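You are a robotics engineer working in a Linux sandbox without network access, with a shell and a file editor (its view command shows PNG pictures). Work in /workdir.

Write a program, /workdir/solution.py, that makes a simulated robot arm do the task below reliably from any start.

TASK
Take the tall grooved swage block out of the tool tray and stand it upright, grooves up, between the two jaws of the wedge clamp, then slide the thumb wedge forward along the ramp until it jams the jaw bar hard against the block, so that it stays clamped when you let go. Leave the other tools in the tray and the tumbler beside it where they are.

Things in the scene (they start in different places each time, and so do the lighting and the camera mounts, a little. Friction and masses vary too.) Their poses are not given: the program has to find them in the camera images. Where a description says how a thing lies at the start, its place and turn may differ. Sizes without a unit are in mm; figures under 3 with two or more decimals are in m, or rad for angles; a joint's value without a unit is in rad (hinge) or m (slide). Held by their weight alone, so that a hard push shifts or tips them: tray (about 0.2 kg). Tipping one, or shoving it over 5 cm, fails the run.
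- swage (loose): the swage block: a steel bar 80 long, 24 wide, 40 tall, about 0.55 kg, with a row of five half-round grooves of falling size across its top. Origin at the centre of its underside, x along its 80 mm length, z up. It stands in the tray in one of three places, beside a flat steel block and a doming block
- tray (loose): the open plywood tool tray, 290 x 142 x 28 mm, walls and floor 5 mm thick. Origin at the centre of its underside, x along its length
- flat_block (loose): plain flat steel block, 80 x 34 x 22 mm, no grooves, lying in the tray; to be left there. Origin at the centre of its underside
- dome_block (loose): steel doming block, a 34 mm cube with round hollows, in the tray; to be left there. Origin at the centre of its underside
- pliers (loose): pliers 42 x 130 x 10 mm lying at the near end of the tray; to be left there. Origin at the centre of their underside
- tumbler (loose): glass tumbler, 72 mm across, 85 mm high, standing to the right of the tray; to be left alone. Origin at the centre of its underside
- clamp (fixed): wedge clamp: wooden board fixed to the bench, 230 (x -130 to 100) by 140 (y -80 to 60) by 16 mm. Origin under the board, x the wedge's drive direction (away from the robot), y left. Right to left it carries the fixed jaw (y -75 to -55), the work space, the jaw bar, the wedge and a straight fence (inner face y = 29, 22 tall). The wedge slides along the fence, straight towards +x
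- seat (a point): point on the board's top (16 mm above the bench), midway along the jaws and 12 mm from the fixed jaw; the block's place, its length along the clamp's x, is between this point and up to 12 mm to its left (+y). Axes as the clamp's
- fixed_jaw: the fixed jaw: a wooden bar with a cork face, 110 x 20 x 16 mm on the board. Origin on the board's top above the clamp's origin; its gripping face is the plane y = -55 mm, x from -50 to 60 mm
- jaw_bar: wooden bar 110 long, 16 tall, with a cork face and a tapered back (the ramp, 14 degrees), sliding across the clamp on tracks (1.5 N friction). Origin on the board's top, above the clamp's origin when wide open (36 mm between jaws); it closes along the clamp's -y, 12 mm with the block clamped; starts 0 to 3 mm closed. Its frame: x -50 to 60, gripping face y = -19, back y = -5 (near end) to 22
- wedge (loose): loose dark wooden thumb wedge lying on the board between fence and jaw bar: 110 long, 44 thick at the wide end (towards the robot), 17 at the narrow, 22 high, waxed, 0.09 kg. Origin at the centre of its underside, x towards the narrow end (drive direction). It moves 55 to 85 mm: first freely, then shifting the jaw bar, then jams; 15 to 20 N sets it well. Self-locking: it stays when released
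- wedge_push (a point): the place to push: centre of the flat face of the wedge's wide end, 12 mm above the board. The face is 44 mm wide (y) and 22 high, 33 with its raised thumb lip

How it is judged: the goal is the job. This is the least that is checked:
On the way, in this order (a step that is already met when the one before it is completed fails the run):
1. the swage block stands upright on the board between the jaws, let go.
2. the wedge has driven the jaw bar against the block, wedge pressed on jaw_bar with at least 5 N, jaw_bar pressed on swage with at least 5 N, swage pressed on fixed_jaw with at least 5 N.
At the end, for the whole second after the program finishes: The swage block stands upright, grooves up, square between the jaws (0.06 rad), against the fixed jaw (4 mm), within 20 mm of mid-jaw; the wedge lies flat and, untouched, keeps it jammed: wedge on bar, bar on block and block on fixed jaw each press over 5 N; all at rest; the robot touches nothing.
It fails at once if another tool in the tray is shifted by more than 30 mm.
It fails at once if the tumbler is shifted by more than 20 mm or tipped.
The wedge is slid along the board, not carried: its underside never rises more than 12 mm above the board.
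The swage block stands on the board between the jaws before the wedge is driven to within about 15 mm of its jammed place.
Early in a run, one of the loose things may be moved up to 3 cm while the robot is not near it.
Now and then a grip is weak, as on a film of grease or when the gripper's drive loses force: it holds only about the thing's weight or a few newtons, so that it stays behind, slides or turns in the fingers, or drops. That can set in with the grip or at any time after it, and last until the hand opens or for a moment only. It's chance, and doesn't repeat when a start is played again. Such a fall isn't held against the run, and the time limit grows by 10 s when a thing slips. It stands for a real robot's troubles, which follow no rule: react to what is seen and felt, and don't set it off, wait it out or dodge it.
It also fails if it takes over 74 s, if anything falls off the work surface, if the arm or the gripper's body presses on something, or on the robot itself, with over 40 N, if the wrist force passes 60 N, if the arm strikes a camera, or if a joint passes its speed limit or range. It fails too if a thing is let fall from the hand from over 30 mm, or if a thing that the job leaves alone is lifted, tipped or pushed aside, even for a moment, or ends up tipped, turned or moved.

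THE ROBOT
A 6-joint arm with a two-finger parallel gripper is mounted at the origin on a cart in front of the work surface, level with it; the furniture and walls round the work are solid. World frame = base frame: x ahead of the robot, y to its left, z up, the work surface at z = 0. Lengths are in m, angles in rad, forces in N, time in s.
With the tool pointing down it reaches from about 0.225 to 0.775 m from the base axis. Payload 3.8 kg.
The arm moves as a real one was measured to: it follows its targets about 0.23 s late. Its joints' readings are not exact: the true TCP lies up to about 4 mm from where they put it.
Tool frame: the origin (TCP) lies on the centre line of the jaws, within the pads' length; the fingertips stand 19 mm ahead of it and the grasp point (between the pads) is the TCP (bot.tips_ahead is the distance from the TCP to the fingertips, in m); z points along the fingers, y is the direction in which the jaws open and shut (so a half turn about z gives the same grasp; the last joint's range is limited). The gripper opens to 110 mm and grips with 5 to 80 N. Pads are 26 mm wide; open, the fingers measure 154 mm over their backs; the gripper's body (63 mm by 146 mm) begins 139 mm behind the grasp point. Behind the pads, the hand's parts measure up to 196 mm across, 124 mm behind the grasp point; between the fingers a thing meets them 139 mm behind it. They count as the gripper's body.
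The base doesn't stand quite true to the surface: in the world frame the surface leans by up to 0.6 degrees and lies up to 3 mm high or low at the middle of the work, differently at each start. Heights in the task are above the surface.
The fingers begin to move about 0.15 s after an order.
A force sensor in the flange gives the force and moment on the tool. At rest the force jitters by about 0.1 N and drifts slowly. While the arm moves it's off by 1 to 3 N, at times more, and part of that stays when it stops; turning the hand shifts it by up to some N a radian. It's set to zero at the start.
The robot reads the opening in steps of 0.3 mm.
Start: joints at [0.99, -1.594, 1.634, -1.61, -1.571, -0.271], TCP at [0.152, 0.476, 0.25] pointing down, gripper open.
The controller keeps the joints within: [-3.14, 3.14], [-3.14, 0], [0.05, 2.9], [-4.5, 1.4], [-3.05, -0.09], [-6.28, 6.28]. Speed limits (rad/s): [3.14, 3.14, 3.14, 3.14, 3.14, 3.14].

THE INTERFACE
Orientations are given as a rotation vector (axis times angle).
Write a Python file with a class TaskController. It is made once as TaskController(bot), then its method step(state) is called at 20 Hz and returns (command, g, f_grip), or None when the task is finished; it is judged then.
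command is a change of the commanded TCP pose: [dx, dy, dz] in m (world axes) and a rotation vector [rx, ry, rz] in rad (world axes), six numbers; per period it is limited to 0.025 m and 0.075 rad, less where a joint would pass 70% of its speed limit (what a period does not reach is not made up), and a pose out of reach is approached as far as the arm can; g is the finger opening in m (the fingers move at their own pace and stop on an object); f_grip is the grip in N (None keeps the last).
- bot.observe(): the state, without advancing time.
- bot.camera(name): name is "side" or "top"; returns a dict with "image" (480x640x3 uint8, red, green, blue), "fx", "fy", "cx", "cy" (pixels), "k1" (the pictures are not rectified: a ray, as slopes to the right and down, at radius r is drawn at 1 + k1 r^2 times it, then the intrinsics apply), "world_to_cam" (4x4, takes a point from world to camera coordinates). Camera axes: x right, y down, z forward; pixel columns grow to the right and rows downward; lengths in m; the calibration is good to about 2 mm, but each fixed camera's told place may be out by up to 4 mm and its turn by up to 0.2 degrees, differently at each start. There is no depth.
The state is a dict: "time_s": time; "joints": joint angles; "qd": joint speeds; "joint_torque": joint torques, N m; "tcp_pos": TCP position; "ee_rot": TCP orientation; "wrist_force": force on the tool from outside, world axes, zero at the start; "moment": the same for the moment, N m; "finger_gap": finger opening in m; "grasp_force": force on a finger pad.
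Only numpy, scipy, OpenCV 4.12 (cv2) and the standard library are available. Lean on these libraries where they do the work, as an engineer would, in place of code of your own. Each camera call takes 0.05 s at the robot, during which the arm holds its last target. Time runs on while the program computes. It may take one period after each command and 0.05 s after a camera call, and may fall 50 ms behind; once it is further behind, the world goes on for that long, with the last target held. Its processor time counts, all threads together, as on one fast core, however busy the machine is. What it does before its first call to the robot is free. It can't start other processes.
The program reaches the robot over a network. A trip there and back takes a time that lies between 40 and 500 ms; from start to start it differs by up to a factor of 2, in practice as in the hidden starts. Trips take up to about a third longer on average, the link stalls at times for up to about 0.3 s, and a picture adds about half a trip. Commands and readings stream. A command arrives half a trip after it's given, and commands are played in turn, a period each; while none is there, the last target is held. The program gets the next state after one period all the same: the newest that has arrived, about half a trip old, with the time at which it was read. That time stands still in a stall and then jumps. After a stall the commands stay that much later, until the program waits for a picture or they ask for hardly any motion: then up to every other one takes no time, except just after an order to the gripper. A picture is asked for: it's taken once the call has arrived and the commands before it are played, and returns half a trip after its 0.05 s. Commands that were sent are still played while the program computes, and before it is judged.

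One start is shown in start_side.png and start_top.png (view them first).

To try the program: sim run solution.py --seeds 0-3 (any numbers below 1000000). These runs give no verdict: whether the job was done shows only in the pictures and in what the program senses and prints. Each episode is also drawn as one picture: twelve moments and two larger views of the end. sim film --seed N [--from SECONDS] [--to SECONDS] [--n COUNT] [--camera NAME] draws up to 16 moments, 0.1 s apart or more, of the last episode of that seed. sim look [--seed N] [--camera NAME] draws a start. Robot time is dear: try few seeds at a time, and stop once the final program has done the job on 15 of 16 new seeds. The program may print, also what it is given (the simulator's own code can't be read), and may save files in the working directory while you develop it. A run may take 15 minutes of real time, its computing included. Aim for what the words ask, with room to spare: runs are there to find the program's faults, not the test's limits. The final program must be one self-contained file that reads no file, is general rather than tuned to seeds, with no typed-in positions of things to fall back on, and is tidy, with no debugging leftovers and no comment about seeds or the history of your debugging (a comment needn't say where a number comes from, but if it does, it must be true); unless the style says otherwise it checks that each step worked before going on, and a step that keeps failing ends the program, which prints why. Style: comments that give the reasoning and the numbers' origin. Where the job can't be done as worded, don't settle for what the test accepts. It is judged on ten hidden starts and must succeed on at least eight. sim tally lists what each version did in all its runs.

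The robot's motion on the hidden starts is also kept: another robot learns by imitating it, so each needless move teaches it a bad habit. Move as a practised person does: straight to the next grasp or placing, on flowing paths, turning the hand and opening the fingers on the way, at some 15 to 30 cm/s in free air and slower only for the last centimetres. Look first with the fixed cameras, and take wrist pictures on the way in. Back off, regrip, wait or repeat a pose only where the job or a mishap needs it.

View /workdir/start_side.png

View /workdir/start_top.png

```bash
cd /workdir; ls -la; sim --help; sim run --help; sim look --help; sim film --help; nproc; python3 -V; pip list 2>/dev/null
```

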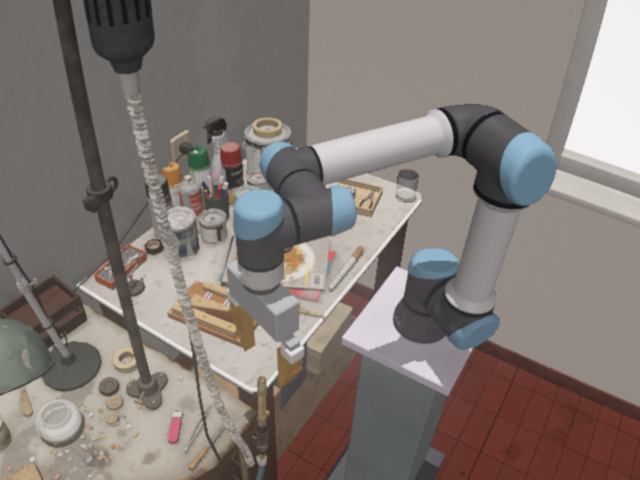

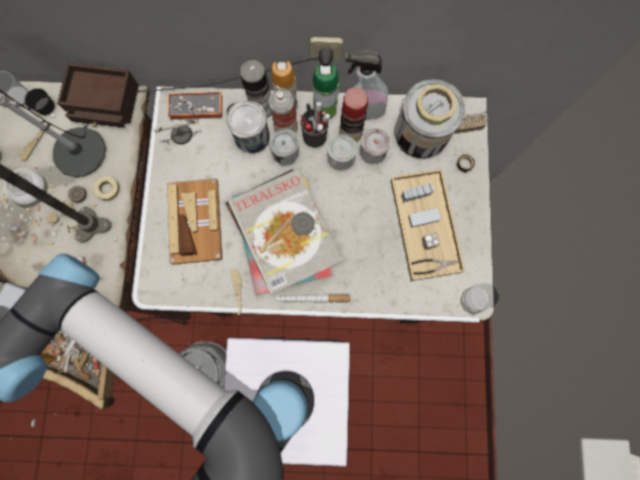

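```text
total 740
drwxr-xr-x  3 agent agent   4096 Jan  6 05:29 .
drwxr-xr-x 23 root  root    4096 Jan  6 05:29 ..
drwxr-xr-x  2 agent agent   4096 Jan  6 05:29 pics
-rw-r--r--  1 agent agent 410419 Jan  1  1970 start_side.png
-rw-r--r--  1 agent agent 328305 Jan  1  1970 start_top.png
usage: sim [-h] {run,look,film,tally} ...

positional arguments:
  {run,look,film,tally}

options:
  -h, --help            show this help message and exit
usage: sim run [-h] [--seeds SEEDS] [--film] program

positional arguments:
  program

options:
  -h, --help     show this help message and exit
  --seeds SEEDS
  --film
usage: sim look [-h] [--seed SEED] [--camera CAMERA]

options:
  -h, --help       show this help message and exit
  --seed SEED
  --camera CAMERA
usage: sim film [-h] [--seed SEED] [--from START] [--to STOP] [--n N]
                [--camera CAMERA]

options:
  -h, --help       show this help message and exit
  --seed SEED
  --from START
  --to STOP
  --n N
  --camera CAMERA
4
Python 3.13.15
```

```bash
cd /workdir; for s in 0 1 2 3; do sim look --seed $s; done; ls -la pics; python3 -c "import cv2,scipy,numpy;print(cv2.__version__,scipy.__version__,numpy.__version__)"; sim tally
```

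```text
picture: /workdir/pics/look_1.png
picture: /workdir/pics/look_2.png
picture: /workdir/pics/look_3.png
picture: /workdir/pics/look_4.png
total 1632
drwxr-xr-x 2 agent agent   4096 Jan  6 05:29 .
drwxr-xr-x 3 agent agent   4096 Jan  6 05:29 ..
-rw-r--r-- 1 agent agent 410820 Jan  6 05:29 look_1.png
-rw-r--r-- 1 agent agent 413285 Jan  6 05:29 look_2.png
-rw-r--r-- 1 agent agent 415772 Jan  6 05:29 look_3.png
-rw-r--r-- 1 agent agent 414937 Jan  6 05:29 look_4.png
4.12.0 1.16.1 2.3.5
no runs yet
```

```bash
cd /workdir; mkdir -p data; cat > cap.py <<'E'
import numpy as np, pickle, time, os
class TaskController:
    def __init__(s,bot):
        s.bot=bot
        print([a for a in dir(bot) if not a.startswith('_')], bot.tips_ahead)
        st=bot.observe(); print(st)
        d={'state':st}
        for n in ('top','side'):
            d[n]=bot.camera(n); print(n,bot.observe()['time_s'],{k:v for k,v in d[n].items() if k!='image'})
        d['top2']=bot.camera('top')
        k=len(os.listdir('/workdir/data'))
        pickle.dump(d,open('/workdir/data/cap_%d.pkl'%time.time_ns(),'wb'))
    def step(s,st): return None
E
sim run cap.py --seeds 0-7; ls data pics
```

View /workdir/pics/look_1.png

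```text
seed 0: ran (1.69 s)
  peaks (forces smoothed over 0.04 s; joint_speed as a share of its limit): {'wrist_N': 0.05, 'joint_speed': 0.0}
  printed:
    ['Unreachable', 'camera', 'observe', 'tips_ahead'] 0.019
    {'time_s': 0.0, 'joints': array([ 0.9897  , -1.594296,  1.633812, -1.610304, -1.5708  , -0.271308]), 'qd': array([ 0.00150112, -0.0010001 , -0.00295642, -0.0008242 , -0.00262856,
           -0.00038784]), 'joint_torque': array([ 2.43115443e-02, -2.33720473e+01, -2.45431553e+01, -2.83710311e+00,
           -1.29000320e-02,  1.39499751e-02]), 'tcp_pos': array([0.15242295, 0.47619586, 0.25009558]), 'ee_rot': array([ 1.85212817e+00, -2.53755488e+00,  9.99940009e-06]), 'wrist_force': array([0., 0., 0.]), 'moment': array([-5.00106040e-05, -7.03665176e-04,  4.25654383e-04]), 'grasp_force': 0.0, 'finger_gap': 0.110403}
    top 0.1083 {'fx': 500.19707748757514, 'fy': 500.19707748757514, 'cx': 319.43874462149256, 'cy': 238.78124559109884, 'k1': 0.005415687959699703, 'world_to_cam': array([[-0.003119  , -0.99998559, -0.00437037, -0.0642735 ],
           [-0.97900878,  0.00394418, -0.2037799 ,  0.43610193],
           [ 0.2037942 ,  0.00364304, -0.97900697,  1.27786438],
           [ 0.        ,  0.        ,  0.        ,  1.        ]])}
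    side 0.2333 {'fx': 567.9987215666363, 'fy': 567.9987215666363, 'cx': 307.829781564273, 'cy': 235.26833630542734, 'k1': -0.16082260746238972, 'world_to_cam': array([[-0.8522166 , -0.52296593, -0.01528097,  0.30449782],
           [-0.32118605,  0.54600877, -0.77376608,  0.22562151],
           [ 0.41299684, -0.65450826, -0.6332871 ,  1.50368498],
           [ 0.        ,  0.        ,  0.        ,  1.        ]])}
seed 1: ran (1.72 s)
  peaks (forces smoothed over 0.04 s; joint_speed as a share of its limit): {'wrist_N': 0.02, 'joint_speed': 0.0}
  printed:
    ['Unreachable', 'camera', 'observe', 'tips_ahead'] 0.019
    {'time_s': 0.0, 'joints': array([ 0.9897  , -1.594296,  1.6338  , -1.610304, -1.5708  , -0.271296]), 'qd': array([-0.00058683,  0.00068472, -0.00311915,  0.00022512,  0.00280075,
            0.00205386]), 'joint_torque': array([-2.07744547e-01, -2.30059480e+01, -2.45595542e+01, -2.85723158e+00,
            1.62374801e-02,  3.22957032e-02]), 'tcp_pos': array([0.15242517, 0.47619925, 0.25010148]), 'ee_rot': array([-1.85211399e+00,  2.53756742e+00, -3.37334397e-06]), 'wrist_force': array([0., 0., 0.]), 'moment': array([0.00815588, 0.00543694, 0.00307323]), 'grasp_force': 0.0, 'finger_gap': 0.110403}
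    top 0.1083 {'fx': 500.19707748757514, 'fy': 500.19707748757514, 'cx': 319.43874462149256, 'cy': 238.78124559109884, 'k1': 0.005415687959699703, 'world_to_cam': array([[-0.01904269, -0.99980434,  0.00535294, -0.07762667],
           [-0.98498351,  0.017841  , -0.17172412,  0.40742309],
           [ 0.17159502, -0.00854265, -0.98513053,  1.28459329],
           [ 0.        ,  0.        ,  0.        ,  1.        ]])}
    side 0.25 {'fx': 567.9987215666363, 'fy': 567.9987215666363, 'cx': 307.829781564273, 'cy': 235.26833630542734, 'k1': -0.16082260746238972, 'world_to_cam': array([[-8.59070473e-01, -5.11856162e-01,  1.09140639e-03,
             3.01893040e-01],
           [-3.30125368e-01,  5.52431749e-01, -7.65399506e-01,
             2.23730234e-01],
           [ 3.91171526e-01, -6.57892417e-01, -6.43554508e-01,
             1.52213931e+00],
           [ 0.00000000e+00,  0.00000000e+00,  0.00000000e+00,
             1.00000000e+00]])}
seed 2: ran (1.66 s)
  peaks (forces smoothed over 0.04 s; joint_speed as a share of its limit): {'wrist_N': 0.02, 'joint_speed': 0.0}
  printed:
    ['Unreachable', 'camera', 'observe', 'tips_ahead'] 0.019
    {'time_s': 0.0, 'joints': array([ 0.989712, -1.594296,  1.6338  , -1.610304, -1.5708  , -0.271296]), 'qd': array([-0.00092257, -0.00117758,  0.00220759,  0.0011539 ,  0.00190267,
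           -0.00236227]), 'joint_torque': array([ 8.11229517e-02, -2.35409567e+01, -2.45370000e+01, -2.83224387e+00,
           -7.84634872e-03, -2.49983223e-02]), 'tcp_pos': array([0.15241946, 0.47620108, 0.25010148]), 'ee_rot': array([-1.85212922e+00,  2.53755631e+00, -3.37329939e-06]), 'wrist_force': array([0., 0., 0.]), 'moment': array([-0.0001252 ,  0.00118487,  0.0008935 ]), 'grasp_force': 0.0, 'finger_gap': 0.110403}
    top 0.0917 {'fx': 500.19707748757514, 'fy': 500.19707748757514, 'cx': 319.43874462149256, 'cy': 238.78124559109884, 'k1': 0.005415687959699703, 'world_to_cam': array([[-0.02857406, -0.99947863, -0.01503267, -0.06585858],
           [-0.97942837,  0.03099988, -0.19939679,  0.42125515],
           [ 0.19975884,  0.00902585, -0.97980352,  1.3027611 ],
           [ 0.        ,  0.        ,  0.        ,  1.        ]])}
    side 0.2167 {'fx': 567.9987215666363, 'fy': 567.9987215666363, 'cx': 307.829781564273, 'cy': 235.26833630542734, 'k1': -0.16082260746238972, 'world_to_cam': array([[-0.84835663, -0.52883391, -0.02501446,  0.33836718],
           [-0.32380707,  0.55567306, -0.7657522 ,  0.22504562],
           [ 0.41885559, -0.6415311 , -0.64264909,  1.50203274],
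           [ 0.        ,  0.        ,  0.        ,  1.        ]])}
seed 3: ran (1.71 s)
  peaks (forces smoothed over 0.04 s; joint_speed as a share of its limit): {'wrist_N': 0.02, 'joint_speed': 0.0}
  printed:
    ['Unreachable', 'camera', 'observe', 'tips_ahead'] 0.019
    {'time_s': 0.0, 'joints': array([ 0.9897  , -1.594296,  1.6338  , -1.610304, -1.570788, -0.271296]), 'qd': array([-0.00132688,  0.00151078,  0.00041637,  0.00194635, -0.00043765,
           -0.00163361]), 'joint_torque': array([ 2.82158645e-01, -2.36383832e+01, -2.45408033e+01, -2.79038953e+00,
            3.27527063e-02, -4.88225044e-03]), 'tcp_pos': array([0.15242194, 0.47620137, 0.25010148]), 'ee_rot': array([-1.85211648e+00,  2.53757083e+00,  1.42731814e-05]), 'wrist_force': array([0., 0., 0.]), 'moment': array([-0.00642067,  0.00100565,  0.00489464]), 'grasp_force': 0.0, 'finger_gap': 0.110403}
    top 0.1083 {'fx': 500.19707748757514, 'fy': 500.19707748757514, 'cx': 319.43874462149256, 'cy': 238.78124559109884, 'k1': 0.005415687959699703, 'world_to_cam': array([[-0.01229009, -0.99988169, -0.00925011, -0.0712425 ],
           [-0.98043752,  0.01386749, -0.19634143,  0.41831031],
           [ 0.19644648,  0.0066561 , -0.98049196,  1.29471075],
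           [ 0.        ,  0.        ,  0.        ,  1.        ]])}
    side 0.25 {'fx': 567.9987215666363, 'fy': 567.9987215666363, 'cx': 307.829781564273, 'cy': 235.26833630542734, 'k1': -0.16082260746238972, 'world_to_cam': array([[-0.82622041, -0.5631937 ,  0.01314099,  0.31037334],
           [-0.36779822,  0.52160733, -0.76983781,  0.2280477 ],
           [ 0.42671337, -0.64088895, -0.63810427,  1.50253567],
           [ 0.        ,  0.        ,  0.        ,  1.        ]])}
seed 4: ran (1.81 s)
  peaks (forces smoothed over 0.04 s; joint_speed as a share of its limit): {'wrist_N': 0.02, 'joint_speed': 0.0}
  printed:
    ['Unreachable', 'camera', 'observe', 'tips_ahead'] 0.019
    {'time_s': 0.0, 'joints': array([ 0.9897  , -1.594296,  1.6338  , -1.610292, -1.5708  , -0.271296]), 'qd': array([-0.00023354,  0.00082264, -0.00076696, -0.00165014, -0.00142033,
            0.00066968]), 'joint_torque': array([-1.53287167e-01, -2.30762093e+01, -2.45854922e+01, -2.84896632e+00,
           -4.28762788e-02, -1.88962434e-02]), 'tcp_pos': array([0.15242305, 0.47619602, 0.25010028]), 'ee_rot': array([ 1.85211295e+00, -2.53756599e+00,  9.99946139e-06]), 'wrist_force': array([0., 0., 0.]), 'moment': array([ 0.00113898, -0.00213027,  0.0099686 ]), 'grasp_force': 0.0, 'finger_gap': 0.110403}
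    top 0.1333 {'fx': 500.19707748757514, 'fy': 500.19707748757514, 'cx': 319.43874462149256, 'cy': 238.78124559109884, 'k1': 0.005415687959699703, 'world_to_cam': array([[-0.07204337, -0.99739545, -0.00347437, -0.05613412],
           [-0.97718242,  0.07128033, -0.20008405,  0.44643713],
           [ 0.19981058, -0.01101964, -0.97977258,  1.27245628],
           [ 0.        ,  0.        ,  0.        ,  1.        ]])}
    side 0.3083 {'fx': 567.9987215666363, 'fy': 567.9987215666363, 'cx': 307.829781564273, 'cy': 235.26833630542734, 'k1': -0.16082260746238972, 'world_to_cam': array([[-0.8354026 , -0.54903226,  0.02580831,  0.30846405],
           [-0.36339781,  0.51649587, -0.77535414,  0.257384  ],
           [ 0.41236455, -0.65711155, -0.63099912,  1.52070337],
           [ 0.        ,  0.        ,  0.        ,  1.        ]])}
seed 5: ran (1.64 s)
  peaks (forces smoothed over 0.04 s; joint_speed as a share of its limit): {'wrist_N': 0.03, 'joint_speed': 0.0}
  printed:
    ['Unreachable', 'camera', 'observe', 'tips_ahead'] 0.019
    {'time_s': 0.0, 'joints': array([ 0.9897  , -1.594296,  1.6338  , -1.610304, -1.5708  , -0.271308]), 'qd': array([ 8.15174320e-04,  3.10783695e-03, -1.40913088e-03, -2.35446308e-03,
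            1.07572488e-03,  7.11750768e-06]), 'joint_torque': array([ 2.53083945e-02, -2.36441637e+01, -2.45785092e+01, -2.80153487e+00,
           -5.48084876e-02,  1.62582572e-02]), 'tcp_pos': array([0.15242517, 0.47619925, 0.25010148]), 'ee_rot': array([-1.85212922e+00,  2.53755631e+00, -3.37338855e-06]), 'wrist_force': array([0., 0., 0.]), 'moment': array([-0.00959369, -0.00337421, -0.00081848]), 'grasp_force': 0.0, 'finger_gap': 0.110403}
    top 0.0917 {'fx': 500.19707748757514, 'fy': 500.19707748757514, 'cx': 319.43874462149256, 'cy': 238.78124559109884, 'k1': 0.005415687959699703, 'world_to_cam': array([[-0.03563471, -0.999292  , -0.01206933, -0.06566956],
           [-0.97700328,  0.03737532, -0.20992302,  0.42961231],
           [ 0.21022549,  0.00431123, -0.97764342,  1.29966994],
           [ 0.        ,  0.        ,  0.        ,  1.        ]])}
    side 0.2083 {'fx': 567.9987215666363, 'fy': 567.9987215666363, 'cx': 307.829781564273, 'cy': 235.26833630542734, 'k1': -0.16082260746238972, 'world_to_cam': array([[-0.85573164, -0.51697926, -0.02134941,  0.32545329],
           [-0.32327528,  0.5664082 , -0.75807311,  0.20636496],
           [ 0.40400056, -0.64180541, -0.65182004,  1.49670289],
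           [ 0.        ,  0.        ,  0.        ,  1.        ]])}
seed 6: ran (1.63 s)
  peaks (forces smoothed over 0.04 s; joint_speed as a share of its limit): {'wrist_N': 0.03, 'joint_speed': 0.0}
  printed:
    ['Unreachable', 'camera', 'observe', 'tips_ahead'] 0.019
    {'time_s': 0.0, 'joints': array([ 0.9897  , -1.594308,  1.6338  , -1.610304, -1.5708  , -0.271296]), 'qd': array([-0.00150322,  0.00251456, -0.00026381, -0.00133063, -0.00136134,
            0.00071891]), 'joint_torque': array([-1.95780029e-01, -2.31761491e+01, -2.45718308e+01, -2.80996165e+00,
            1.34373424e-02,  1.55103764e-02]), 'tcp_pos': array([0.1524246 , 0.47619838, 0.25010726]), 'ee_rot': array([-1.85210737e+00,  2.53755835e+00,  3.25276746e-06]), 'wrist_force': array([0., 0., 0.]), 'moment': array([ 0.00118661, -0.00642025,  0.004427  ]), 'grasp_force': 0.0, 'finger_gap': 0.110403}
    top 0.0917 {'fx': 500.19707748757514, 'fy': 500.19707748757514, 'cx': 319.43874462149256, 'cy': 238.78124559109884, 'k1': 0.005415687959699703, 'world_to_cam': array([[ 0.0227172 , -0.9997364 , -0.00332608, -0.09630867],
           [-0.9820401 , -0.02169154, -0.18742125,  0.41301975],
           [ 0.1872997 ,  0.00752403, -0.982274  ,  1.31072439],
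           [ 0.        ,  0.        ,  0.        ,  1.        ]])}
    side 0.2083 {'fx': 567.9987215666363, 'fy': 567.9987215666363, 'cx': 307.829781564273, 'cy': 235.26833630542734, 'k1': -0.16082260746238972, 'world_to_cam': array([[-0.83847044, -0.54492155,  0.00527497,  0.31582901],
           [-0.35804813,  0.54357958, -0.75915926,  0.22403452],
           [ 0.41081487, -0.63842129, -0.65088355,  1.51505923],
           [ 0.        ,  0.        ,  0.        ,  1.        ]])}
seed 7: ran (1.69 s)
  peaks (forces smoothed over 0.04 s; joint_speed as a share of its limit): {'wrist_N': 0.03, 'joint_speed': 0.0}
  printed:
    ['Unreachable', 'camera', 'observe', 'tips_ahead'] 0.019
    {'time_s': 0.0, 'joints': array([ 0.9897  , -1.594296,  1.6338  , -1.610304, -1.5708  , -0.271308]), 'qd': array([-1.22654314e-03,  4.79020283e-05, -3.62662874e-04,  9.73721099e-04,
            2.30004233e-03, -1.49756893e-03]), 'joint_torque': array([  0.15970511, -23.6429665 , -24.5583608 ,  -2.74611995,
            -0.02952812,  -0.04819568]), 'tcp_pos': array([0.15242517, 0.47619925, 0.25010148]), 'ee_rot': array([-1.85212922e+00,  2.53755631e+00, -3.37338855e-06]), 'wrist_force': array([0., 0., 0.]), 'moment': array([ 0.00756578, -0.00263711, -0.00698552]), 'grasp_force': 0.0, 'finger_gap': 0.110403}
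    top 0.1083 {'fx': 500.19707748757514, 'fy': 500.19707748757514, 'cx': 319.43874462149256, 'cy': 238.78124559109884, 'k1': 0.005415687959699703, 'world_to_cam': array([[-0.0164658 , -0.99972966,  0.01641599, -0.09457838],
           [-0.98152943,  0.01303192, -0.19086684,  0.41582123],
           [ 0.1906013 , -0.01925556, -0.98147866,  1.27308112],
           [ 0.        ,  0.        ,  0.        ,  1.        ]])}
    side 0.2417 {'fx': 567.9987215666363, 'fy': 567.9987215666363, 'cx': 307.829781564273, 'cy': 235.26833630542734, 'k1': -0.16082260746238972, 'world_to_cam': array([[-0.83196977, -0.55474988,  0.00888073,  0.30017275],
           [-0.35743588,  0.5236744 , -0.77330765,  0.24129014],
           [ 0.42434172, -0.64654288, -0.63396878,  1.480372  ],
           [ 0.        ,  0.        ,  0.        ,  1.        ]])}
8 run
data:
cap_1799213400231151532.pkl
cap_1799213400249418125.pkl
cap_1799213400568740124.pkl
cap_1799213400679489153.pkl
cap_1799213404782222107.pkl
cap_1799213404968438631.pkl
cap_1799213405082488482.pkl
cap_1799213405779924631.pkl

pics:
look_1.png
look_2.png
look_3.png
look_4.png
```

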